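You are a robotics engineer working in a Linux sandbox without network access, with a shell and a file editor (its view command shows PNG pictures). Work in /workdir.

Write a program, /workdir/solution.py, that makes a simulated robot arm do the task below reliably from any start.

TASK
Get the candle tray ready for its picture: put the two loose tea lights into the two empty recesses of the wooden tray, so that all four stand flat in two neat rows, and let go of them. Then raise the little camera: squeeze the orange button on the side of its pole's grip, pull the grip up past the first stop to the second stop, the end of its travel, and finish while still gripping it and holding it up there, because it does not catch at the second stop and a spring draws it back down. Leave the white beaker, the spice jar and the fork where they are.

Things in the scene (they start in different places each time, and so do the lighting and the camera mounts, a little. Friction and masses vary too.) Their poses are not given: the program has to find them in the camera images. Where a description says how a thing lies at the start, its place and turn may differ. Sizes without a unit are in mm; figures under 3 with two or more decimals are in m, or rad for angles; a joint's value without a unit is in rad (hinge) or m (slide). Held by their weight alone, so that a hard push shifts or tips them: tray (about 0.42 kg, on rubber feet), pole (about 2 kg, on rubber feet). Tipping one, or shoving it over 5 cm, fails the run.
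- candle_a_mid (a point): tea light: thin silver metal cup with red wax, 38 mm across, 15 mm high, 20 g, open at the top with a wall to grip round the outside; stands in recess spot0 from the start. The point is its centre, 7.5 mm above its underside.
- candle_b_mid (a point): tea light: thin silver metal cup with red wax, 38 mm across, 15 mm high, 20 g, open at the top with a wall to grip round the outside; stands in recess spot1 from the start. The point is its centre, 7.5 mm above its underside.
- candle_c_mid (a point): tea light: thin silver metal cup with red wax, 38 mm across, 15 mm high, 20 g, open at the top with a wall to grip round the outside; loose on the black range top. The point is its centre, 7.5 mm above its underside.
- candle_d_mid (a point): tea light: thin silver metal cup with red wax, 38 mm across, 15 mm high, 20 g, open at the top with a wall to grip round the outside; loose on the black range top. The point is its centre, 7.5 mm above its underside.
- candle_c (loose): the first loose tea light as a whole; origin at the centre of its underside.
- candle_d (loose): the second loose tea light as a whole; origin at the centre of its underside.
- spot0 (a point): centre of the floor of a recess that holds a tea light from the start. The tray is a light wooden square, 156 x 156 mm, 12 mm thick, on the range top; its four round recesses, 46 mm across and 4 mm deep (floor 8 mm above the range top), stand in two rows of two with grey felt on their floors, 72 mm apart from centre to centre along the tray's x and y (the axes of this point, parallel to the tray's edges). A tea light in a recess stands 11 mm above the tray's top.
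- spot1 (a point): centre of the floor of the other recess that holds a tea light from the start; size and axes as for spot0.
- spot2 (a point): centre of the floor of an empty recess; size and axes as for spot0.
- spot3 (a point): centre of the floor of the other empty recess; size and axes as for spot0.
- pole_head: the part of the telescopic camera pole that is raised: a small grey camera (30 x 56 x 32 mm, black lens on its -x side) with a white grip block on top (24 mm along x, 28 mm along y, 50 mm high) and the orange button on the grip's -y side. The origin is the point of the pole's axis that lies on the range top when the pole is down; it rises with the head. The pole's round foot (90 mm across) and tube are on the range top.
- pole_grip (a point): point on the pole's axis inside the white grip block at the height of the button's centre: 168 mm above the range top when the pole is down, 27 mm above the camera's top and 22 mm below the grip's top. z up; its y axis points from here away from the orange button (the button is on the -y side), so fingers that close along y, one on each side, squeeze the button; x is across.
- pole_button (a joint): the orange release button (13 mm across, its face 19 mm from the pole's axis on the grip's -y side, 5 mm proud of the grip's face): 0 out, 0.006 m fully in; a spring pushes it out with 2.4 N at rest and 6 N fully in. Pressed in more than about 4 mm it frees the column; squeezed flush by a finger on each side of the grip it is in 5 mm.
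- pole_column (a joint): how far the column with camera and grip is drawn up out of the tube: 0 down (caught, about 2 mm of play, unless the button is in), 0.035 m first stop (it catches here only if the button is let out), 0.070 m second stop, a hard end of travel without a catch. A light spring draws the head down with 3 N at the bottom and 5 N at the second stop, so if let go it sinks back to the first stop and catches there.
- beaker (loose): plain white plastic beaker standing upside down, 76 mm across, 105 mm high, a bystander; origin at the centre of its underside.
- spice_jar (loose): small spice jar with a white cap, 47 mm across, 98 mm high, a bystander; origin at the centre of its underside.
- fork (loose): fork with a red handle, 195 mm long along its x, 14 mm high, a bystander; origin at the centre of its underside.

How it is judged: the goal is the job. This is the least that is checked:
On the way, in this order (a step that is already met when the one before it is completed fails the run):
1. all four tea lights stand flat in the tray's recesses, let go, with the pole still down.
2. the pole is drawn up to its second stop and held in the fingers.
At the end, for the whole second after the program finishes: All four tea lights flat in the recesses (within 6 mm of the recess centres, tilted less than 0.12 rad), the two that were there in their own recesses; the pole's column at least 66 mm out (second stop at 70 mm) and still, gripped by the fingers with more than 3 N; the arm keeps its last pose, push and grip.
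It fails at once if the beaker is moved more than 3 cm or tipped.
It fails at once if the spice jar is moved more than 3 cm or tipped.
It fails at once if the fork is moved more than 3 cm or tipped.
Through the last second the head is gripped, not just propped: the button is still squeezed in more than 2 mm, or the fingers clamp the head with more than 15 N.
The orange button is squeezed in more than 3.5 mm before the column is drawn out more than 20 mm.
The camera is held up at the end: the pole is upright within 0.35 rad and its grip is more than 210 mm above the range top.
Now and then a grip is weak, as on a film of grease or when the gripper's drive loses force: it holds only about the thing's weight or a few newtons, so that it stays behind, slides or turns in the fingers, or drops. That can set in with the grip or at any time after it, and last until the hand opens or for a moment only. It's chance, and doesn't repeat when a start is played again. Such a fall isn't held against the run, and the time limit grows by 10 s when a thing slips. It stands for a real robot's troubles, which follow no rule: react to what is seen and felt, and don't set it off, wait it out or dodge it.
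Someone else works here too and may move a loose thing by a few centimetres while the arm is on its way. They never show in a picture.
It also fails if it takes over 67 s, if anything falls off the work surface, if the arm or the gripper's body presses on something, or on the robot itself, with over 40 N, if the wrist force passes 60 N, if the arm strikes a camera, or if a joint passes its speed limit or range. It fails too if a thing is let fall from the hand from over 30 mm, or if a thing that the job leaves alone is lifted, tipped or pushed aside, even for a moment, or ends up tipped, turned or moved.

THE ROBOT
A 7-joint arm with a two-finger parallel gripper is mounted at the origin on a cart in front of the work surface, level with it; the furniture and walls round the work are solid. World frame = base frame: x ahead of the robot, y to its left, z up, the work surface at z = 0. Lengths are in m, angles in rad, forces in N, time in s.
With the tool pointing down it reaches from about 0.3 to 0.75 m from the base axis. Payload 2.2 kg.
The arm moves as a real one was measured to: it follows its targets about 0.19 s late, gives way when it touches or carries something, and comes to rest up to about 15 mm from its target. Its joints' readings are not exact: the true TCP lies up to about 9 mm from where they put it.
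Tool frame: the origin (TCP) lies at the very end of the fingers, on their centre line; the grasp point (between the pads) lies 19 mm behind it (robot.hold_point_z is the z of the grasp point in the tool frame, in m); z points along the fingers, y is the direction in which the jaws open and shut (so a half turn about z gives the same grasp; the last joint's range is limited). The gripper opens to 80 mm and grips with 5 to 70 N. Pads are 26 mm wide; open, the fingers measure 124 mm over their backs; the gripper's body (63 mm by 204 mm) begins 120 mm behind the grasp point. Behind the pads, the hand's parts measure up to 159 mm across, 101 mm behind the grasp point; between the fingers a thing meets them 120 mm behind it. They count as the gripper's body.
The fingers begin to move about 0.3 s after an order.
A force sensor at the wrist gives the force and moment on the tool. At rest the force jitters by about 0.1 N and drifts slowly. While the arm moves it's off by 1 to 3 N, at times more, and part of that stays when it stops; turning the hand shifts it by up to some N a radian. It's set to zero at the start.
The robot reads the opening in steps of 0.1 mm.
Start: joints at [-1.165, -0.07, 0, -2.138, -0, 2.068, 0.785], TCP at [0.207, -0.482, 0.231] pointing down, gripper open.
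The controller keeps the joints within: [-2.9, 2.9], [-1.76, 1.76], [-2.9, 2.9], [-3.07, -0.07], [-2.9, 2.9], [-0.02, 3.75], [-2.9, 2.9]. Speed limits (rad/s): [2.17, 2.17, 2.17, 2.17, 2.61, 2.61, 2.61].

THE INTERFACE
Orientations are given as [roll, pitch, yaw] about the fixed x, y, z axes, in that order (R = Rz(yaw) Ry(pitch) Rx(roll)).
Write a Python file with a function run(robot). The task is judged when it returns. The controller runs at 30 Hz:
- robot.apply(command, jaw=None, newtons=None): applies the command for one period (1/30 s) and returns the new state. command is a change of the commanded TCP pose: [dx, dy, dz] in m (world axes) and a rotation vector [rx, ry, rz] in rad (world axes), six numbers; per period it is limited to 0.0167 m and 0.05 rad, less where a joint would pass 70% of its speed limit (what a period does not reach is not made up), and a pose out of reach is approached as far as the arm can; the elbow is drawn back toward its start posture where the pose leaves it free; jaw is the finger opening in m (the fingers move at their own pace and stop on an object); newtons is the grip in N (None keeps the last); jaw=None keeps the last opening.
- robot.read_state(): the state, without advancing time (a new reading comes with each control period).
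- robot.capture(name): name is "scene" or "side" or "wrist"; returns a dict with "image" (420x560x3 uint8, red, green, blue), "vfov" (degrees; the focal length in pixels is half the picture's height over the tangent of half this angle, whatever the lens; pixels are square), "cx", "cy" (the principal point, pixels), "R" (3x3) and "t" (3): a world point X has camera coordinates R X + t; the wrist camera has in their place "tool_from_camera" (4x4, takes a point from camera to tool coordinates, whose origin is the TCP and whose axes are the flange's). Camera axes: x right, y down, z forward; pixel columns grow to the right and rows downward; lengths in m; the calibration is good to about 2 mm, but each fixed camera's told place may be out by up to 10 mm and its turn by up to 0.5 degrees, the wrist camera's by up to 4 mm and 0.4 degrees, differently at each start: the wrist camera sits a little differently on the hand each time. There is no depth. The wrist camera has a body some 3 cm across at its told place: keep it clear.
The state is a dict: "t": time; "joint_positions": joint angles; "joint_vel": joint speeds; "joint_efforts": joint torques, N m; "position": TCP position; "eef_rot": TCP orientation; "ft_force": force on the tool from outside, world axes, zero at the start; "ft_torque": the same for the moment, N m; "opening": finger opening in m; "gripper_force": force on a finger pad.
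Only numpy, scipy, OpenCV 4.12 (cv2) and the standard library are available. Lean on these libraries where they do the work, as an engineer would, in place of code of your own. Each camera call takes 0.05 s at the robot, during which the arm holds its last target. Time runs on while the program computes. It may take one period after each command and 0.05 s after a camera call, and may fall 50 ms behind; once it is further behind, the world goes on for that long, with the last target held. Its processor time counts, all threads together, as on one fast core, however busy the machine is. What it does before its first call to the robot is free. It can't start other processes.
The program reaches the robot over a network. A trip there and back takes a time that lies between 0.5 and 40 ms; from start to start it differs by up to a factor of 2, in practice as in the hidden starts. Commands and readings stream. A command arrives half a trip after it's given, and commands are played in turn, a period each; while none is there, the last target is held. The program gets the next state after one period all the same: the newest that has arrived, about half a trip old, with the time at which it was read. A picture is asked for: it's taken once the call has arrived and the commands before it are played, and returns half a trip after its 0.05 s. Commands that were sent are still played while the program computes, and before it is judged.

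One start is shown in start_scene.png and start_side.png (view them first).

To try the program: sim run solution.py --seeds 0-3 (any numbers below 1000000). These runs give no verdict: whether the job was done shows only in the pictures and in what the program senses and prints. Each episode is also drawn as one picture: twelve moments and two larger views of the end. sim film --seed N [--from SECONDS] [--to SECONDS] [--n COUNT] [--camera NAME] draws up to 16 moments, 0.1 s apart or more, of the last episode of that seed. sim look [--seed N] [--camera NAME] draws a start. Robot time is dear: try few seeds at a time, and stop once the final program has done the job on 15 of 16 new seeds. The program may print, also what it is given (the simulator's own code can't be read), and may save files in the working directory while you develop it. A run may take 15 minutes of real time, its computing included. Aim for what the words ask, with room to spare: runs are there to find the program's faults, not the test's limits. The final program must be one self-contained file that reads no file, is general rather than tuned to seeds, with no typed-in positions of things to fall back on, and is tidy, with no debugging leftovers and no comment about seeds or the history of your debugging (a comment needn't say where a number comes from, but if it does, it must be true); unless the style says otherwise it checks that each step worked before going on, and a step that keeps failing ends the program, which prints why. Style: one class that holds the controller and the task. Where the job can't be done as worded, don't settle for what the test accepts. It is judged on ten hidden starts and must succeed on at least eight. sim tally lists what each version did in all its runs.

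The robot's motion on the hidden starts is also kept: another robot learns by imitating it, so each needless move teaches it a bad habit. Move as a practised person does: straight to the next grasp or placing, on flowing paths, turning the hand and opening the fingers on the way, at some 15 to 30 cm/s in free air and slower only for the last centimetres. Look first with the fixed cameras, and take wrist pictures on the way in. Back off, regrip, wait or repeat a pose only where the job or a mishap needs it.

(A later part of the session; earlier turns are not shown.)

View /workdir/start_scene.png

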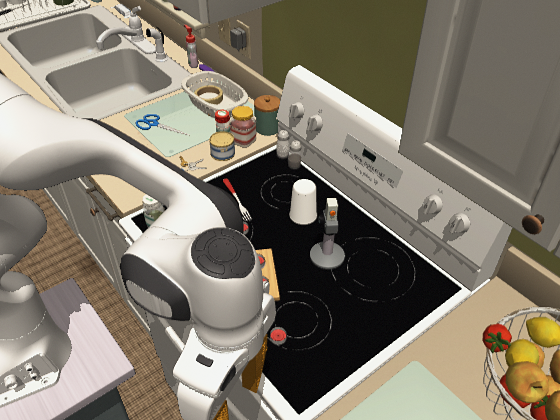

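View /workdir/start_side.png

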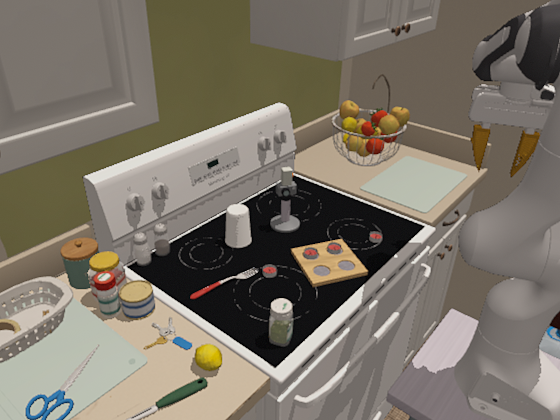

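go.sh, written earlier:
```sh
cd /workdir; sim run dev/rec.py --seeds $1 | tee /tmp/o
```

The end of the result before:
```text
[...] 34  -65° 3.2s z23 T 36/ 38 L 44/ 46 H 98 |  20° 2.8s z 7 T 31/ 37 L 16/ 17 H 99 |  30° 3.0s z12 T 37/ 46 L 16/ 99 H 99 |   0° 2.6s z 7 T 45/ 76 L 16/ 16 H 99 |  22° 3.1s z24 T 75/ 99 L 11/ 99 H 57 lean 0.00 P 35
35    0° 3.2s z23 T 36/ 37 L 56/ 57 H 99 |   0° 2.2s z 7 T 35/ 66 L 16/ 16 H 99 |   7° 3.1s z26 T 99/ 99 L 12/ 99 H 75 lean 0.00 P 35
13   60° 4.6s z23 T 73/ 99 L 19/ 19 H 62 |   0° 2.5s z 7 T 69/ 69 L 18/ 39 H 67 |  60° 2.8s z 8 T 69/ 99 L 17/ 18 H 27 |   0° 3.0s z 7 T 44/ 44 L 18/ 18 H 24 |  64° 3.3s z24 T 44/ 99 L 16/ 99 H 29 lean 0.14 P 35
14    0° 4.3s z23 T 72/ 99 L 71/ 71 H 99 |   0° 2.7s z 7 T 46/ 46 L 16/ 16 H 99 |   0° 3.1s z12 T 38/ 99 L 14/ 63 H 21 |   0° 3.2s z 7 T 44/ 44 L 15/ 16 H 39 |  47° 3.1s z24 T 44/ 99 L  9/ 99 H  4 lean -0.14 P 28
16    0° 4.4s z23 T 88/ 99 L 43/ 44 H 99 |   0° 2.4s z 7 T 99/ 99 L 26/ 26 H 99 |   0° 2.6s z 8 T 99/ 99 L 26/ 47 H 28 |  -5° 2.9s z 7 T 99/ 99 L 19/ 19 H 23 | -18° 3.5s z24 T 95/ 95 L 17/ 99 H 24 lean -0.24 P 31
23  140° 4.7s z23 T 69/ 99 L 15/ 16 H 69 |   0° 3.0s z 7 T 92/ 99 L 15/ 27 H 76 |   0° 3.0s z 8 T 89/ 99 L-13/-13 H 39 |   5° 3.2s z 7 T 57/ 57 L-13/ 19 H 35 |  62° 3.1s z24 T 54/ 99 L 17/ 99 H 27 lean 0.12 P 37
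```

```bash
cd /workdir && sed -i 's/T.tray_edges/(lambda c:T.tray_edges(c,list(T.seated)))/g' dev/trayvis.py dev/dist.py; python3 - <<'E'
s=open('/workdir/dev/rec.py').read()
s=s.replace("s.count={}\n","s.count={};s.hold_point_z=r.hold_point_z\n").replace("jaw=jaw,cmd=","lean=T.lean,jaw=jaw,cmd=").replace("print('key',key","print('hold',robot.hold_point_z,'lean',T.lean,'key',key")
open('/workdir/dev/rec.py','w').write(s)
E
sh dev/go.sh 45-47; python3 dev/stat.py 2>/dev/null; PYTHONPATH=$PYTHONPATH:dev python3 dev/rel.py
```

View /workdir/pics/w.png

```text
seed 45: ran (23.41 s, 0.32 s of it while the program computed)
  peaks (forces smoothed over 0.04 s; joint_speed as a share of its limit): {'wrist_N': 11.02, 'joint_speed': 0.55}
  printed:
    Done: four tea lights in the tray, camera held at the second stop.
    hold -0.0189 lean -0.09999999999999998 key 7d64456f t 22.0917
seed 46: ran (21.97 s, 0.31 s of it while the program computed)
  peaks (forces smoothed over 0.04 s; joint_speed as a share of its limit): {'wrist_N': 11.45, 'joint_speed': 0.28}
  printed:
    Done: four tea lights in the tray, camera held at the second stop.
    hold -0.0189 lean -0.24 key e7bfa92a t 20.6583
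seed 47: ran (22.63 s, 0.3 s of it while the program computed)
  peaks (forces smoothed over 0.04 s; joint_speed as a share of its limit): {'wrist_N': 11.41, 'joint_speed': 0.66}
  printed:
    Done: four tea lights in the tray, camera held at the second stop.
    hold -0.0189 lean 0.0 key 5b2aaf9d t 21.3167
seed 45 drawn, picture: /workdir/pics/film_62_45.png
seed 46 drawn, picture: /workdir/pics/film_62_46.png
seed 47 drawn, picture: /workdir/pics/film_62_47.png
3 run
== seed 45 7d64456f T 22.1
 pick   4.9s len 0.81 top 0.23 yaw  -67> -67> -67 seen -+++   stall 0.07 lift-dev  0.0 miss [0.3 0.8 0.6] bias r 0.3 t-1.0 z 0.3 Fz  0.4 z [3.6 3.6] wax [] drift 2 
 place  2.6s len 0.30 top 0.07 yaw  -67> -42> -42 seen -+++   stall 0.10 lift-dev  0.9 miss [ 0.9 -0.3  0.1] bias r 0.6 t 0.3 z 0.8 Fz  0.1 z [5.4 4.3] wax [0.4 2.9] drift 1 
      seated off 0.3 mm
 pick   2.9s len 0.39 top 0.07 yaw  -42> -52> -52 seen +-++   stall 0.10 lift-dev  0.8 miss [ 0.6  1.1 -0. ] bias r 1.1 t 0.0 z 0.6 Fz  0.9 z [5.3 4.3] wax [] drift 3 
 place  3.2s len 0.45 top 0.07 yaw  -52> -52> -52 seen ++++   stall 0.10 lift-dev  1.0 miss [ 1.1  0.2 -0. ] bias r 1.0 t 1.7 z 0.9 Fz  0.3 z [4. 3.] wax [-1.   2.2] drift 2 
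      seated off 1.4 mm
 pole   3.2s len 0.46 top 0.27 yaw  -52> -20> -14 seen -+++   stall 0.10 lift-dev  5.6 miss [ 0.7 -0.7  0.1] bias r-0.3 t 2.4 z 1.1 Fz  0.3 z [6.8 6.2] wax [] drift 1 
      pull 2.9s width 26.3 rise 70.7 slide 8.7 end 11.0 max 13.8 Fxy [ 0.6 -0.7] [ 0.4 -0.3] depth [] 
== seed 46 e7bfa92a T 20.7
 pick   3.6s len 0.43 top 0.23 yaw  -67> -67> -67 seen ++++   stall 0.10 lift-dev  0.0 miss [ 0.2 -0.2 -0.2] bias r 1.0 t-0.9 z 0.5 Fz  1.6 z [3.9 3.5] wax [] drift 3 
 place  3.1s len 0.42 top 0.07 yaw  -67> -67> -67 seen -+++   stall 0.07 lift-dev  0.1 miss [ 0.9  1.3 -0.2] bias r 0.3 t-1.1 z 0.7 Fz  0.8 z [6.1 5.5] wax [-3.3 -1.4] drift 1 
      seated off 3.7 mm
 pick   2.5s len 0.29 top 0.12 yaw  -67> -67> -67 seen ++++   stall 0.10 lift-dev  0.7 miss [ 0.1  0.8 -0.2] bias r 0.8 t-0.3 z 0.8 Fz  1.9 z [3.7 3.3] wax [] drift 2 
 place  2.6s len 0.29 top 0.07 yaw  -67> -67> -67 seen -+++   stall 0.10 lift-dev  0.4 miss [0.6 0.8 0.1] bias r 1.4 t 1.3 z 1.1 Fz  0.4 z [5.6 5.2] wax [-1.7  1.8] drift 1 
      seated off 2.6 mm
 pole   3.5s len 0.55 top 0.24 yaw  -67> -60> -63 seen -+++   stall 0.10 lift-dev  4.6 miss [ 0.3 -0.2 -0.1] bias r 0.4 t 1.8 z 1.1 Fz  0.4 z [5.  5.1] wax [] drift 2 
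      pull 3.1s width 26.1 rise 70.8 slide 8.7 end 11.3 max 11.4 Fxy [-2.5 -0.4] [ 1.9 -1.5] depth [] 
== seed 47 5b2aaf9d T 21.3
 pick   3.8s len 0.49 top 0.23 yaw  -67>-132>-132 seen -+++   stall 0.10 lift-dev  0.0 miss [ 0.7  0.1 -0.3] bias r 0.7 t-1.1 z 0.3 Fz  1.6 z [3.4 3.3] wax [] drift 1 
 place  2.9s len 0.37 top 0.07 yaw -132> -97> -97 seen -+++   stall 0.10 lift-dev  0.5 miss [ 0.5  0.3 -0.1] bias r 1.0 t-1.0 z 0.8 Fz  0.5 z [4.3 3.5] wax [-0.6  3.2] drift 1 
      seated off 1.6 mm
 pick   3.2s len 0.38 top 0.12 yaw  -97> -12> -12 seen ++++   stall 0.10 lift-dev  0.4 miss [-0.1  0.7 -0.3] bias r 0.3 t-0.4 z 0.8 Fz  1.4 z [1.7 2. ] wax [21.6] drift 6 
 place  2.8s len 0.33 top 0.07 yaw  -12> -12> -12 seen -+++   stall 0.13 lift-dev  0.4 miss [0.4 0.7 0.1] bias r-0.2 t 1.2 z 0.8 Fz  0.4 z [6.6 4.6] wax [-1.5  2.1] drift 2 
      seated off 2.0 mm
 pole   3.3s len 0.47 top 0.27 yaw  -12> -20> -22 seen -+++   stall 0.10 lift-dev  2.3 miss [ 0.2 -0.6 -0.3] bias r-0.1 t 2.0 z 0.5 Fz  2.0 z [5.8 3.7] wax [] drift 2 
      pull 2.9s width 26.3 rise 70.7 slide 8.4 end 10.4 max 14.7 Fxy [-0.2 -0.8] [1.1 0. ] depth []
```

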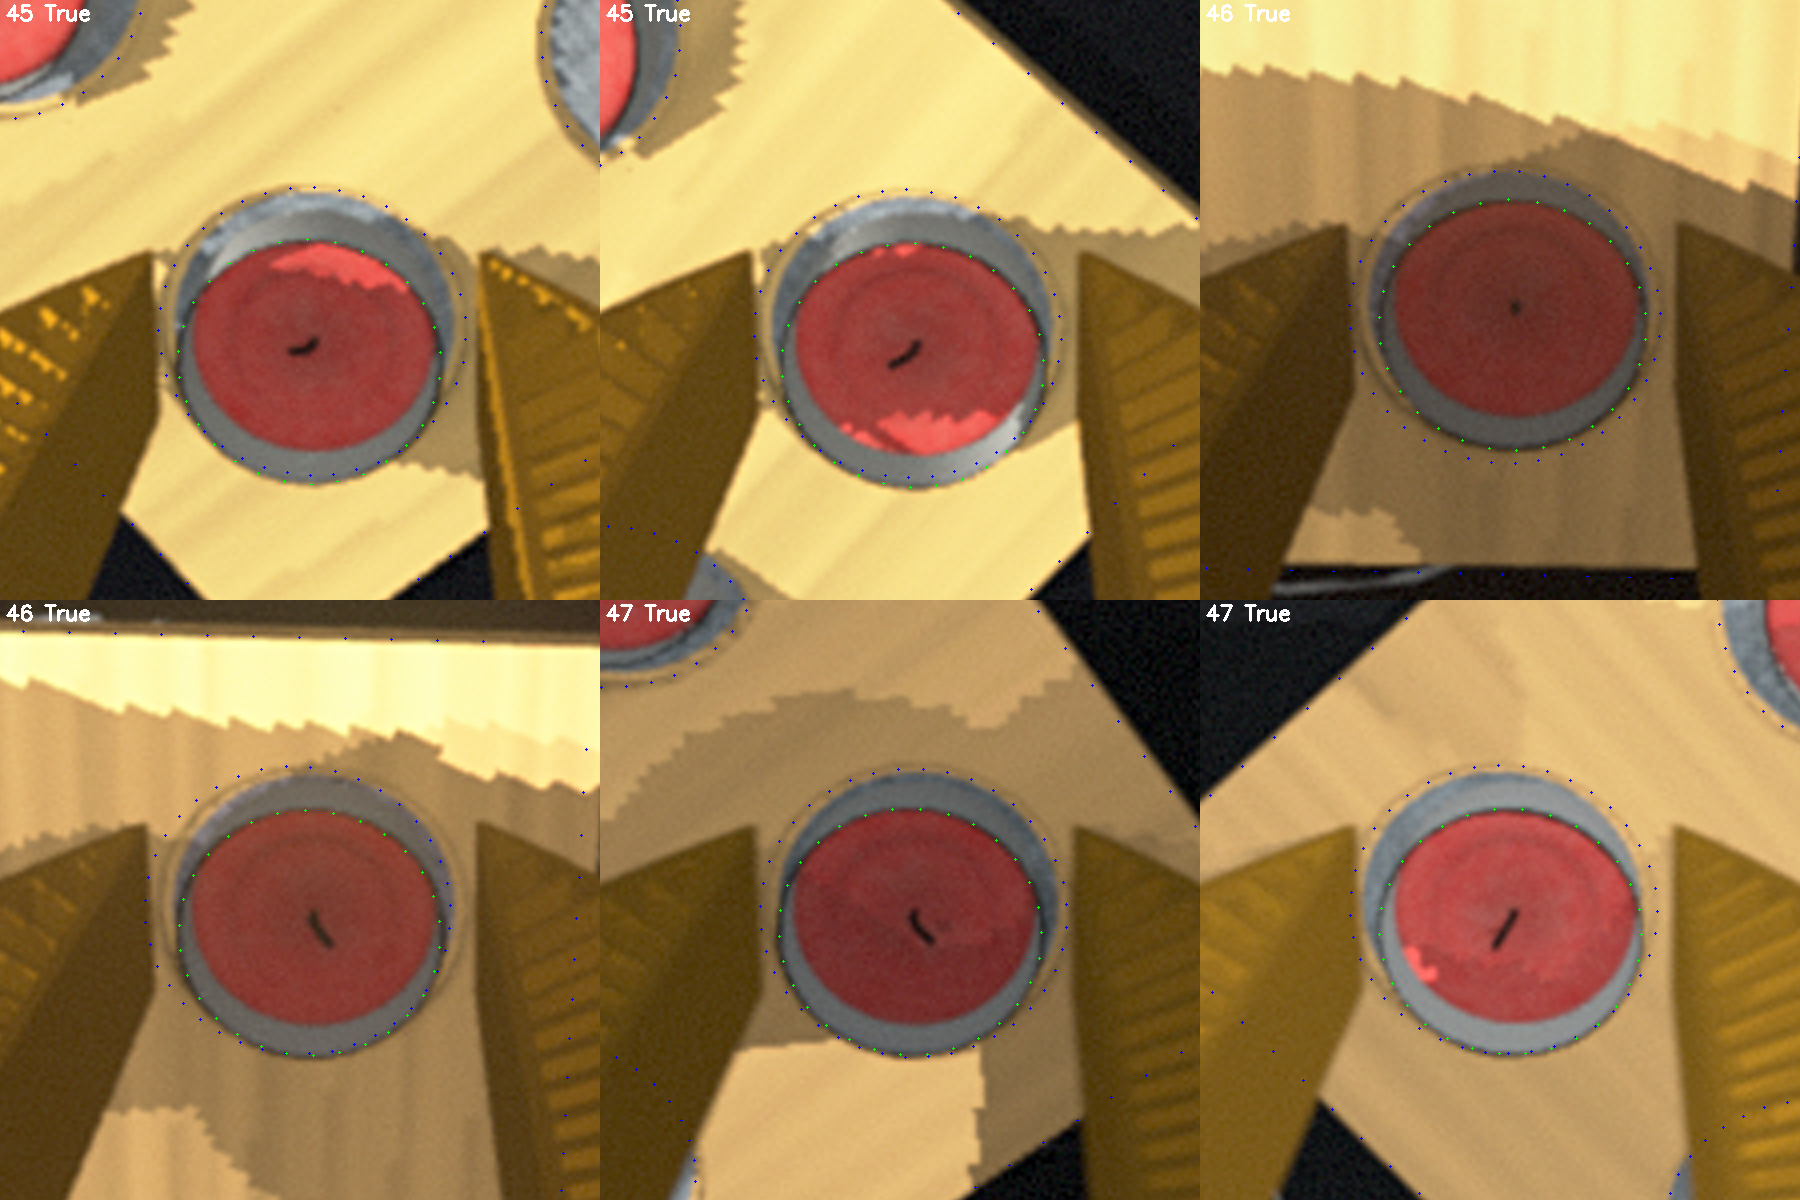

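```bash
cd /workdir && cat > dev/decomp.py <<'E'
from rel import *
import glob,os
np.set_printoptions(precision=1,suppress=True,linewidth=200,sign=' ')
rows=[]
for f in sorted(glob.glob('data/run_*.pkl'),key=os.path.getmtime)[-int(sys.argv[1]):]:
    D=pickle.load(open(f,'rb'));ev=D['ev']
    for i,e in enumerate(ev):
        if e['name']=='place' and e['r'] is None and e['t']-e['t0']>1.5:
            tr=[x for x in ev[:i] if x['name']=='track_tray' and x['r']];c=[x for x in ev[:i] if x['name']=='track_candle'][-1]['x'];hs=[x['r'] for x in ev[:i] if x['name']=='held_candle' and x['r'] is not None]
            s=D['pics'][e['pic']]['s'];R=S.Rotation.from_euler('xyz',s['eef_rot']).as_matrix();pos=s['position']
            rec=[S.CandleTrayTask.placed(t['x'],S.RECESSES) for t in tr[-2:]];k=np.linalg.norm(rec[1]-c[:3],axis=1).argmin();r0,r1=rec[0][k],rec[1][k]
            p=D['pics'][tr[-2]['pic']];h=R@hs[-1]
            parts=np.array([pos+h-r0,r0-r1,c[:3]-pos-h,c[:3]-r1])*1e3;rows.append(parts@R)
            print(f[9:17],'tool: servo',(parts@R)[0,:2],'tray',(parts@R)[1],'hang',(parts@R)[2],'total',(parts@R)[3,:2],'| world servo',parts[0,:2],'tray',parts[1,:2],'last look z %.0f'%(p['s']['position'][2]*1e3))
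print(np.mean(rows,0).round(2).tolist(),np.std(rows,0).round(2).tolist())
E
PYTHONPATH=$PYTHONPATH:dev python3 dev/decomp.py 8; python3 dev/show.py e7bfa92a 6.2 7.9 3
```

```text
3253411a tool: servo [-0.1 -1.1] tray [-0.7 -0.5  1.2] hang [ 1.1  0.3 -1.5] total [ 0.2 -1.3] | world servo [-0.5 -0.9] tray [ 0.3 -0.9] last look z 47
8ad7cb7b tool: servo [-0.2  0.4] tray [ 0.4 -0.   0.1] hang [ 0.4  0.2 -0.1] total [ 0.6  0.5] | world servo [-0.4 -0.1] tray [ 0.3 -0.3] last look z 47
8ad7cb7b tool: servo [ 0.3  1.4] tray [ 0.3  0.7  1. ] hang [-0.5  0.   1.1] total [ 0.   2.1] | world servo [ 0.2 -1.4] tray [ 0.3 -0.7] last look z 46
8938fa1c tool: servo [ 0.3 -0. ] tray [ 0.  -0.3  0.6] hang [-1.  -0.2  2.6] total [-0.6 -0.5] | world servo [-0.1 -0.3] tray [ 0.3 -0.1] last look z 46
c1088b58 tool: servo [ 1.   0.5] tray [-0.2 -0.4  0.3] hang [ 0.4 -0.  -0.7] total [ 1.3  0.1] | world servo [-0.7 -0.9] tray [ 0.4  0.1] last look z 46
c1088b58 tool: servo [ 0.2 -0.1] tray [ 0.4 -0.4  2.6] hang [ 0.4 -0.  -1.3] total [ 1.1 -0.6] | world servo [ 0.1 -0.2] tray [ 0.4 -0.5] last look z 43
873c668f tool: servo [ 0.8  1.2] tray [ 0.4 -0.3  0.7] hang [ 0.6  0.1 -0.9] total [ 1.9  1.1] | world servo [-0.8 -1.2] tray [ 0.4 -0.3] last look z 48
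873c668f tool: servo [ 0.1  0.7] tray [ 0.5  0.8  0.7] hang [-0.1 -0.  -0. ] total [ 0.5  1.5] | world servo [-0.1 -0.6] tray [ 0.3 -0.9] last look z 48
7d64456f tool: servo [-0.9  0.4] tray [ 0.6  0.3  0.2] hang [ 0.2 -0.4  2.5] total [-0.   0.3] | world servo [-0.9  0.2] tray [ 0.3 -0.6] last look z 46
7d64456f tool: servo [-0.7  0.9] tray [ 0.6  0.5  0.3] hang [-0.1 -0.   1.5] total [-0.2  1.4] | world servo [-1.2 -0. ] tray [-0.1 -0.8] last look z 46
e7bfa92a tool: servo [ 1.3  1.6] tray [ 1.2 -0.2  0.8] hang [ 0.7  0.3  0.8] total [ 3.2  1.8] | world servo [-1.  -1.8] tray [ 0.6 -1. ] last look z 50
e7bfa92a tool: servo [ 0.5  0.9] tray [ 1.   2.  -2.7] hang [-0.6 -0.4  4.3] total [ 0.9  2.5] | world servo [-0.6 -0.8] tray [-1.4 -1.7] last look z 47
5b2aaf9d tool: servo [ 1.   0.5] tray [ 0.5  0.   1. ] hang [ 0.1 -0.4  0.6] total [ 1.6  0.2] | world servo [-0.6 -0.9] tray [-0.1 -0.5] last look z 46
5b2aaf9d tool: servo [-0.2  0.8] tray [ 0.3  0.9  0.6] hang [ 0.9 -0.   0.9] total [ 1.   1.8] | world servo [-0.4 -0.8] tray [ 0.1 -1. ] last look z 49
[[0.23, 0.58, -1.23], [0.39, 0.24, 0.51], [0.19, -0.04, 0.72], [0.81, 0.78, 0.0]] [[0.61, 0.65, 1.08], [0.46, 0.68, 1.08], [0.58, 0.23, 1.59], [0.95, 1.09, 0.0]]
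 6.23 ref [481.4  60.3  60.  -66.8] pos [480.   41.4  64.8] miss [-1.7 -1.  -0.   0.8  6.9 -0.5] bias [ 0.3 -1.5  0.3] F [-0.1  0.1 -0.1] 35.2 7.0
 6.33 ref [482.6  67.6  53.7 -66.8] pos [481.5  52.9  62.1] miss [-1.2  2.   0.4  1.2  3.9 -0.5] bias [ 0.2 -1.4  0.3] F [ 0.2 -0.4 -0.2] 35.2 7.0
 6.43 ref [482.8  69.6  46.4 -66.8] pos [481.9  60.4  58.8] miss [-0.7  0.6  0.7  1.2 -0.  -0.4] bias [ 0.2 -1.3  0.3] F [-0.2 -1.1 -0.1] 35.2 7.0
 6.53 ref [482.8  70.1  40.1 -66.8] pos [482.2  66.5  54. ] miss [ 0.   0.4  0.8  2.  -3.   0.1] bias [ 0.2 -1.3  0.4] F [ 0.3 -0.1 -0.7] 35.2 7.0
 6.70 ref [482.8  70.5  34.7 -66.8] pos [481.9  70.7  43.3] miss [ 0.7 -0.7 -0.5  2.2 -3.5 -0.2] bias [ 0.2 -1.3  0.4] F [ 0.  -0.  -1.1] 35.2 7.0
 6.80 ref [482.8  70.8  30.1 -66.8] pos [481.9  70.5  38.2] miss [ 1.  -0.6 -0.1  1.3 -5.2  0.3] bias [ 0.3 -1.4  0.3] F [0.2 0.5 0.1] 35.2 7.0
 6.90 ref [482.7  71.   26.3 -66.8] pos [482.4  69.6  33.7] miss [ 0.5  0.4  1.8  1.2 -4.6  1. ] bias [ 0.3 -1.4  0.5] F [ 0.8 -0.1 -0.4] 35.2 7.0
 7.00 ref [482.7  71.1  23.1 -66.8] pos [482.5  69.1  29.5] miss [ 0.3  1.5  1.2  1.5 -3.8  1.4] bias [ 0.4 -1.3  0.6] F [ 0.1 -0.3  0. ] 35.2 7.0
 7.10 ref [482.7  71.2  20.5 -66.8] pos [482.3  69.6  25.9] miss [ 0.4  1.5  0.8  0.9 -3.8  1.1] bias [ 0.4 -1.2  0.7] F [-0.4 -0.1  0. ] 35.2 7.0
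 7.20 ref [482.7  71.2  18.7 -66.8] pos [482.1  70.5  22.9] miss [ 0.5  0.8  0.6 -0.2 -3.7  0.1] bias [ 0.4 -1.1  0.7] F [ 0.1 -0.2 -0.1] 35.2 7.0
 7.30 ref [482.7  71.2  18.7 -66.8] pos [482.1  71.1  20.5] miss [ 0.6  0.2  0.3 -1.  -3.5 -0.9] bias [ 0.5 -1.   0.7] F [-0.3 -0.2  0.2] 35.2 7.0
 7.40 ref [482.7  71.2  18.7 -66.8] pos [481.9  71.   19.2] miss [ 0.7  0.  -0.2 -1.1 -3.6 -1.3] bias [ 0.5 -1.   0.7] F [-0.1  0.  -0.1] 35.2 7.0
 7.50 ref [482.7  71.2  18.7 -66.8] pos [481.9  70.6  19.1] miss [ 0.8  0.5 -0.4 -0.  -4.  -1.1] bias [ 0.5 -1.   0.7] F [-0.1 -0.1  0.2] 35.2 7.0
 7.60 ref [482.7  71.2  18.7 -66.8] pos [481.8  70.1  18.9] miss [ 0.8  1.  -0.3  1.2 -4.1 -0.8] bias [ 0.5 -1.   0.7] F [-0.1 -0.2 -0.3] 35.6 3.5
 7.70 ref [482.7  71.2  18.7 -66.8] pos [481.8  69.7  18.8] miss [ 0.9  1.5 -0.1  2.5 -4.2 -0.8] bias [ 0.5 -1.   0.7] F [-0.3 -0.3  0. ] 42.8 0.0
 7.87 ref [482.7  71.2  21.  -66.8] pos [481.6  69.5  18.5] miss [ 1.   1.7  0.1  3.9 -4.6  0.1] bias [ 0.5 -0.9  0.7] F [ 0.4 -0.2  0.6] 51.6 0.0
```

```bash
cd /workdir && PYTHONPATH=$PYTHONPATH:dev python3 - <<'E'
import ed
from ed import rep,between,save
rep('self.tick(self.ref, adapt=0)','self.tick(self.ref, adapt=ALL_BUT_HEIGHT)')
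rep('adapt=(1, 1, 0, 1, 1, 1)','adapt=ALL_BUT_HEIGHT',2)
rep('MISS_RATE = 0.3, 1.0, 4.5\n','MISS_RATE = 0.3, 1.0, 4.5\nALL_BUT_HEIGHT = (1, 1, 0, 1, 1, 1)\n')
rep('''        self.lean += np.clip(''','''        if self.ref[2] > TALL:
            self.lean += np.clip(''')
save()
E
awk 'length>120{print FILENAME": "FNR": "length}' solution.py; sed -n 1,125p solution.py; sed -n 375,530p solution.py
```

```text
"""Put the two loose tea lights into the tray, then raise the camera pole and hold it up.

The fixed cameras give a rough map of the range top. On the way in to each grasp or
placing, wrist pictures refine the goal in the frame of the arm's own readings, so that
the errors of those readings cancel. A pose is [x, y, z, yaw]; the tool points down,
except that it leans a little where the pole stands too near a wall cabinet.
Lengths are in m, angles in rad, forces in N.
"""
from itertools import product
from types import SimpleNamespace

import cv2
import numpy as np
from scipy.interpolate import BSpline
from scipy.spatial.transform import Rotation

# Arm and hand
DT = 1 / 30
LAG = 0.21                  # from giving a command to reading it back as reached
PICTURE_DELAY = 0.02        # from the last reading before a picture to its exposure
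CRUISE, ACCEL, TURN_RATE, LEAN_RATE = 0.28, 0.7, 1.2, 0.2
LANDING_SPEED, SLOWING = 0.02, 1.8      # speed at the goal, and what is added per metre before it
TURN_RANGE = (-1.8, 3.2)    # hand yaw less arm azimuth that the last joint allows, with room
REACH = (0.33, 0.75)
PAD_HALF = 0.013
OVERHEAD = 0.235            # fingertips above everything on the range top
TALL = 0.06                 # things lower than this are always passed over
CANDLE_JAW, POLE_JAW = 0.052, 0.058
LOOK_AT = (0.19, 0.115, 0.068, 0.036)     # distances from the goal for wrist pictures
ATTEMPTS = 4
SLACK = {"wrist": 0.005, "side": 0.012, "scene": 0.03}     # how far a camera may be out against the map

# The arm's links (a, d, twist in quarter turns), and its servo as fitted to recorded motion
LINKS = [(0, 0.333, 0), (0, 0, -1), (0, 0.316, 1), (0.0825, 0, 1), (-0.0825, 0.384, -1), (0, 0, 1), (0.088, 0, 1)]
FLANGE, TOOL = 0.107, 0.312     # from the last joint
JOINT_SPRING, FLANGE_SPRING = np.diag([29, 29, 76, 30, 45, 23, 11.5]), np.diag([370] * 3 + [16.5] * 3)
JOINT_DAMPER, FLANGE_DAMPER = np.diag([4.9, 6.2, 5.6, 5.8, 2.9, 2.1, 1.1]), np.diag([30] * 3 + [2.2] * 3)
JOINT_FRICTION = np.array([0.56, 0.97, 1.0, 0.75, 1.2, 0.63, 0.38])
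SAG_FORCE, ELBOW_RETURN = 1.4, 0.9
FRICTION_SHARE, SLIDING_SPEED = 0.9, 0.007      # how much friction is made up for, from what joint speed on
MISS_GAIN, MISS_INTEGRAL, MISS_RATE = 0.3, 1.0, 4.5
ALL_BUT_HEIGHT = (1, 1, 0, 1, 1, 1)

# The built-in wall cabinets beside the range: lower front corner, and which way each runs along y
CABINETS = [(np.array([0.655, -0.365, 0.457]), -1), (np.array([0.655, 0.268, 0.457]), 1)]
HEADROOM = 0.022
# What may reach them, as spheres in the tool frame: the wrist, the gripper's body and its camera
UPPER_HAND = np.array([(0, 0, z, 0.048) for z in (-0.35, -0.32, -0.29, -0.26, -0.23)]
                      + [(0, y, -0.172, 0.042) for y in (-0.07, 0, 0.07)] + [(0.072, 0.014, -0.185, 0.02)])

# Tea lights and tray
CANDLE_R, CANDLE_H = 0.019, 0.015
RIM_R, WAX_R, WAX_Z, CUP_R = 0.01825, 0.01745, 0.0065, 0.0185   # as they measure in wrist pictures
CANDLE_GRASP_Z = 0.0035     # fingertips above the underside: low, where the wax backs the thin wall
CANDLE_GRIP = 7.0           # gentle, or the thin wall catches in the pads
TIPS_OVER_TRAY = 0.0012
CANDLE_FELT = (0.031, 0.040)    # opening read on a tea light
TRAY_HALF, TRAY_TOP, RECESS_FLOOR, FELT_R = 0.078, 0.012, 0.008, 0.021
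RECESSES = 0.036 * np.array([[1, 1, 0], [-1, 1, 0], [-1, -1, 0], [1, -1, 0]]) + [0, 0, RECESS_FLOOR]
SEATED_WITHIN = 0.0037      # any further off centre and it may be resting on the recess's rim

# Pole
FOOT_R, CAMERA_TOP, BUTTON_Z, GRIP_TOP = 0.045, 0.141, 0.168, 0.190
GRIP_FELT = (0.0245, 0.0278)    # opening read on the grip with the button flush; the pads give a little
FIRST_STOP, SECOND_STOP = 0.035, 0.070
POLE_GRASP_Z = 0.151        # fingertips: pads over the button and clear of the camera
POLE_GRIP = 40.0
STOP_PRESS = 2.5            # pull against the second stop, beyond what the spring takes
PULL_LIMIT = 16.0           # a pull much above this would lift the whole pole

# What each thing takes up, as upright cylinders: x, y, radius, top
SOLIDS = {
    "candle": [(0, 0, CANDLE_R, CANDLE_H)],
    "tray": [(x, y, 0.022, TRAY_TOP) for x in np.linspace(-0.06, 0.06, 5) for y in np.linspace(-0.06, 0.06, 5)],
    "pole": [(0, 0, FOOT_R, 0.012), (0, 0, 0.034, CAMERA_TOP), (0, 0, 0.021, GRIP_TOP)],
    "beaker": [(0, 0, 0.038, 0.105)],
    "jar": [(0, 0, 0.024, 0.098)],
    "fork": [(x, 0, 0.013 if x > 0.04 else 0.008, 0.014) for x in np.linspace(-0.09, 0.087, 16)],
}

LINEAR_LIGHT = ((np.arange(256) / 255) ** 2.2).astype(np.float32)
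# Colour features; wax and wood have a second term for overexposed pixels.
# Those named "... edge" work in linear light, where blur does not shift an edge.
FEATURES = {
    "wax": lambda r, g, b: np.clip(np.maximum(4.5 * (r - g - abs(g - b)) / (r + g + 60) - 0.5,
                                              (r > 250) * (g - b < 35) * (r - g - 12) / 15), 0, 1),
    "wood": lambda r, g, b: np.clip(np.maximum(np.minimum(10 * (g - b) / (g + b + 60) - 0.6, (g - 50) / 25),
                                               (g > 235) * (g - b - 15) / 25), 0, 1),
    "white": lambda r, g, b: np.clip((np.minimum(g, b) - 110) / 50, 0, 1),
    "orange": lambda r, g, b: np.clip((np.minimum(r - g, 2 * (g - b)) - 40) / 40, 0, 1),
    "finger": lambda r, g, b: (r - b) / (r + b + 10),
    "grey": lambda r, g, b: (r + g + b) / 3,
    "cup edge": lambda r, g, b: (g + b) / 2,
    "wood edge": lambda r, g, b: g - b,
    "finger edge": lambda r, g, b: -b,
}


class CandleTrayTask:
    """The arm's controller, its vision and the task."""

    def __init__(self, robot):
        self.robot = robot
        self.state = robot.read_state()
        self.readings = [self.state]
        self.jaw, self.grip = 0.080, CANDLE_GRIP
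        self.lean = self.wanted_lean = 0.0      # of the hand, about the axis along which the jaws shut
        self.sent_position = np.array(self.state["position"], float)
        self.sent_rotation = Rotation.from_euler("xyz", self.state["eef_rot"])
        self.ref = np.r_[self.sent_position, self.state["eef_rot"][2]]
        self.history = [np.r_[self.state["t"], self.ref, self.lean]]
        self.bias = np.zeros(6)         # added to the reference to cancel sag and friction
        self.miss = np.zeros(6)         # where the arm should be by now, less where it is
        self.pace = 0.0                 # the reference's recent speed
        self.twist = np.zeros(6)        # the reference's speed, smoothed
        self.drag = np.zeros(7)         # share of each joint's friction that is being pushed against
        self.camera_shift = np.zeros(3)
        self.map_shift = np.zeros(3)    # from the side camera's world to that of the arm's readings
        self.things = []
        self.tray = self.pole = self.range_top = self.side_camera = None
        self.seated = {}                # recess number -> the tea light in it
        self.pole_lift = 0.0

    # ------------------------------------------------------------------ task

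        self.open_hand(POLE_JAW)
        self.pause(0.2)
        view = self.wrist_view()
        self.pole_lift = max((0.0, FIRST_STOP), key=lambda lift: self.match_pole_head(
            view, self.grid(self.pole.pose + [0, 0, lift, 0], 0.003, 0.003, self.pole.pose[3:]))[1])

    # ------------------------------------------------------------------ controller

    @staticmethod
    def downward(yaw, lean=0.0):
        return Rotation.from_euler("xyz", [np.pi, lean, yaw])

    @staticmethod
    def jacobians(joints):
        """The Jacobians of the flange and of the TCP."""
        frame, axes, origins = np.eye(4), [], []
        for (a, d, twist), angle in zip(LINKS, joints):
            ct, st, c, s = 1 - abs(twist), twist, np.cos(angle), np.sin(angle)
            frame = frame @ [[c, -s, 0, a], [s * ct, c * ct, -st, -st * d], [s * st, c * st, ct, ct * d], [0, 0, 0, 1]]
            axes.append(frame[:3, 2])
            origins.append(frame[:3, 3])
        return [np.c_[np.cross(axes, origins[-1] + length * axes[-1] - origins), axes].T for length in (FLANGE, TOOL)]

    def feed_forward(self, correction):
        """How far to lead the arm so that its soft servo overcomes friction and sag and lags evenly."""
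        joints = self.state["joint_positions"]
        flange, tool = self.jacobians(joints)
        spring = JOINT_SPRING + flange.T @ FLANGE_SPRING @ flange
        damper = JOINT_DAMPER + flange.T @ FLANGE_DAMPER @ flange
        inverse = np.linalg.pinv(tool)
        elbow = -ELBOW_RETURN * joints[2] * (np.eye(7) - inverse @ tool)[2]
        speeds = inverse @ self.twist
        self.drag += 0.33 * (np.tanh((speeds + elbow + inverse @ correction) / SLIDING_SPEED) - self.drag)
        torques = FRICTION_SHARE * JOINT_FRICTION * self.drag + damper @ (speeds + elbow) + SAG_FORCE * flange[2]
        return tool @ np.linalg.solve(spring, torques) - 0.1 * self.twist

    def tick(self, ref, adapt=1):
        """Command one period toward the reference pose; `adapt` masks the axes whose miss is corrected."""
        change = (ref - self.ref) / DT
        self.twist += 0.6 * (np.r_[change[:3], 0, 0, change[3]] - self.twist)
        self.ref = np.array(ref, float)
        if self.ref[2] > TALL:
            self.lean += np.clip(self.wanted_lean - self.lean, -LEAN_RATE * DT, LEAN_RATE * DT)
        # In fast motion the miss is mostly lag, which passes by itself
        miss = self.miss * adapt / (1 + (self.pace / 0.08) ** 2)
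        limit = np.repeat([0.015, 0.04], 3)
        self.bias = np.clip(self.bias + MISS_INTEGRAL * DT * miss, -limit, limit)
        lead = self.bias + MISS_GAIN * miss + self.feed_forward(MISS_RATE * miss)

        position = self.ref[:3] + lead[:3]
        rotation = Rotation.from_rotvec(lead[3:]) * self.downward(self.ref[3], self.lean)
        step = np.r_[position - self.sent_position, (rotation * self.sent_rotation.inv()).as_rotvec()]
        step /= max(1, np.linalg.norm(step[:3]) / 0.016, np.linalg.norm(step[3:]) / 0.048)
        self.sent_position = self.sent_position + step[:3]
        self.sent_rotation = Rotation.from_rotvec(step[3:]) * self.sent_rotation
        self.state = self.robot.apply(step, jaw=self.jaw, newtons=self.grip)

        self.readings = self.readings[-30:] + [self.state]
        self.history = self.history[-30:] + [np.r_[self.state["t"], self.ref, self.lean]]
        history = np.array(self.history)
        due = self.interpolate(self.state["t"] - LAG, history[:, 0], history[:, 1:])
        reached = Rotation.from_euler("xyz", self.state["eef_rot"])
        self.miss = np.r_[due[:3] - self.state["position"], (self.downward(*due[3:]) * reached.inv()).as_rotvec()]
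        self.pace = np.linalg.norm((history[-1, 1:] - due) * [1, 1, 1, 0.2, 0.3]) / LAG

    @staticmethod
    def interpolate(x, xs, rows):
        return np.array([np.interp(x, xs, column) for column in rows.T]).T

    def force(self, periods):
        return np.mean([s["ft_force"] for s in self.readings[-periods:]], axis=0)

    def pause(self, seconds):
        for _ in range(round(seconds / DT)):
            self.tick(self.ref)

    def close_hand(self, newtons):
        """Close until the fingers stand still on something; returns the opening."""
        start = self.state["opening"]
        self.jaw, self.grip = 0.0, newtons
        for n in range(int(2 / DT)):
            self.tick(self.ref, adapt=n < 12)
            widths = [s["opening"] for s in self.readings[-4:]]
            if widths[-1] < start - 0.003 and np.ptp(widths) < 0.0004:
                break
        return self.state["opening"]

    def open_hand(self, width):
        self.jaw = width
        for _ in range(int(1.5 / DT)):
            self.tick(self.ref, adapt=ALL_BUT_HEIGHT)
            if self.state["opening"] > width - 0.006:
                return
        raise RuntimeError("the fingers do not open")

    def move_straight(self, goal):
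        """Go straight to a pose and let the arm catch up."""
        start = self.ref
        seconds = max(np.linalg.norm((goal - start)[:3]) / CRUISE, abs(goal[3] - start[3]) / TURN_RATE)
        periods = int(1.6 * seconds / DT) + 4
        for u in np.arange(1, periods + 1) / periods:
            self.tick(start + (goal - start) * u * u * (3 - 2 * u))
        self.pause(LAG)

    def approach(self, goal, look, jaw, above, guard, tolerance, touch, straight=0.03, holding=None):
        """Flow along an arc that ends straight down on the goal. Returns what went wrong, or None.

        look(view, goal) gives a better goal from a wrist picture, or None if the thing is not in it.
        The hand stays `guard` above the goal until it has seen the thing and is within about
        `tolerance` of it sideways. A touch less than touch[0] above the goal counts as arrival;
        the hand then eases off by touch[1].
        """
        arc, path, speed_limit = self.plan_path(goal, jaw, above, straight, carrying=holding is not None)
        shift, shift_speed = np.zeros(4), np.zeros(4)
        along = speed = waited = 0.0
        next_look, looked, sighted, rest = LOOK_AT[0], 0.0, False, None
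        while waited < (2.5 if sighted or holding else 0.8):
            if holding and not holding():
                return "the tea light slipped out of the fingers"
            if along > 0.03:
                self.jaw = jaw
            distance = np.linalg.norm(self.state["position"] - goal[:3])
            arrived_blind = not sighted and speed < 0.005 and waited > 0.2 and self.state["t"] > looked + 0.3
            if (distance < next_look and (along > arc[-1] / 3 or arc[-1] < 0.1)) or arrived_blind:
                better = look(self.wrist_view(), goal)
                looked, sighted = self.state["t"], better is not None
                goal = better if sighted else goal
                distance = np.linalg.norm(self.state["position"] - goal[:3])
                stations = LOOK_AT if sighted else LOOK_AT + (guard + 0.035,)
                next_look = max([d for d in stations if d < distance - 0.01], default=0)

            shift_speed += DT * (49 * (goal - path[-1] - shift) - 14 * shift_speed)
            shift_speed[3] = np.clip(shift_speed[3], -TURN_RATE, TURN_RATE)
            shift += DT * shift_speed
            lacking = goal - path[-1] - shift
            error = np.linalg.norm(lacking[:2] + self.miss[:2]) + 0.03 * abs(lacking[3])
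            stay_above = guard * np.clip(error / tolerance - 1, 0, 1) if sighted else guard + 0.015
            left = arc[-1] - along
            allowed = np.sqrt(2 * 0.3 * max(left - stay_above, 0))
            speed = min(speed + ACCEL * DT, np.interp(along, arc, speed_limit), allowed)
            along = min(along + speed * DT, arc[-1])
            waited += DT if speed < 0.005 else 0
            self.tick(self.interpolate(along, arc, path) + shift)

            height = self.state["position"][2] - goal[2]
            if rest is None and height < guard + 0.02 and left < straight + 0.02:
                rest = self.force(5)
            if rest is not None and (self.force(2) - rest)[2] > 4.0:
                self.ref[2] = self.state["position"][2] + touch[1]
                return None if height < touch[0] else "the hand met something on the way down"
            aside = np.linalg.norm(self.state["position"][:2] - goal[:2])
            if sighted and left < 0.0005 and height < 0.003 and aside < 1.5 * tolerance:
                return None
        return "the hand does not settle on its goal" if sighted else "the wrist camera does not show it"

    # ------------------------------------------------------------------ planning
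```

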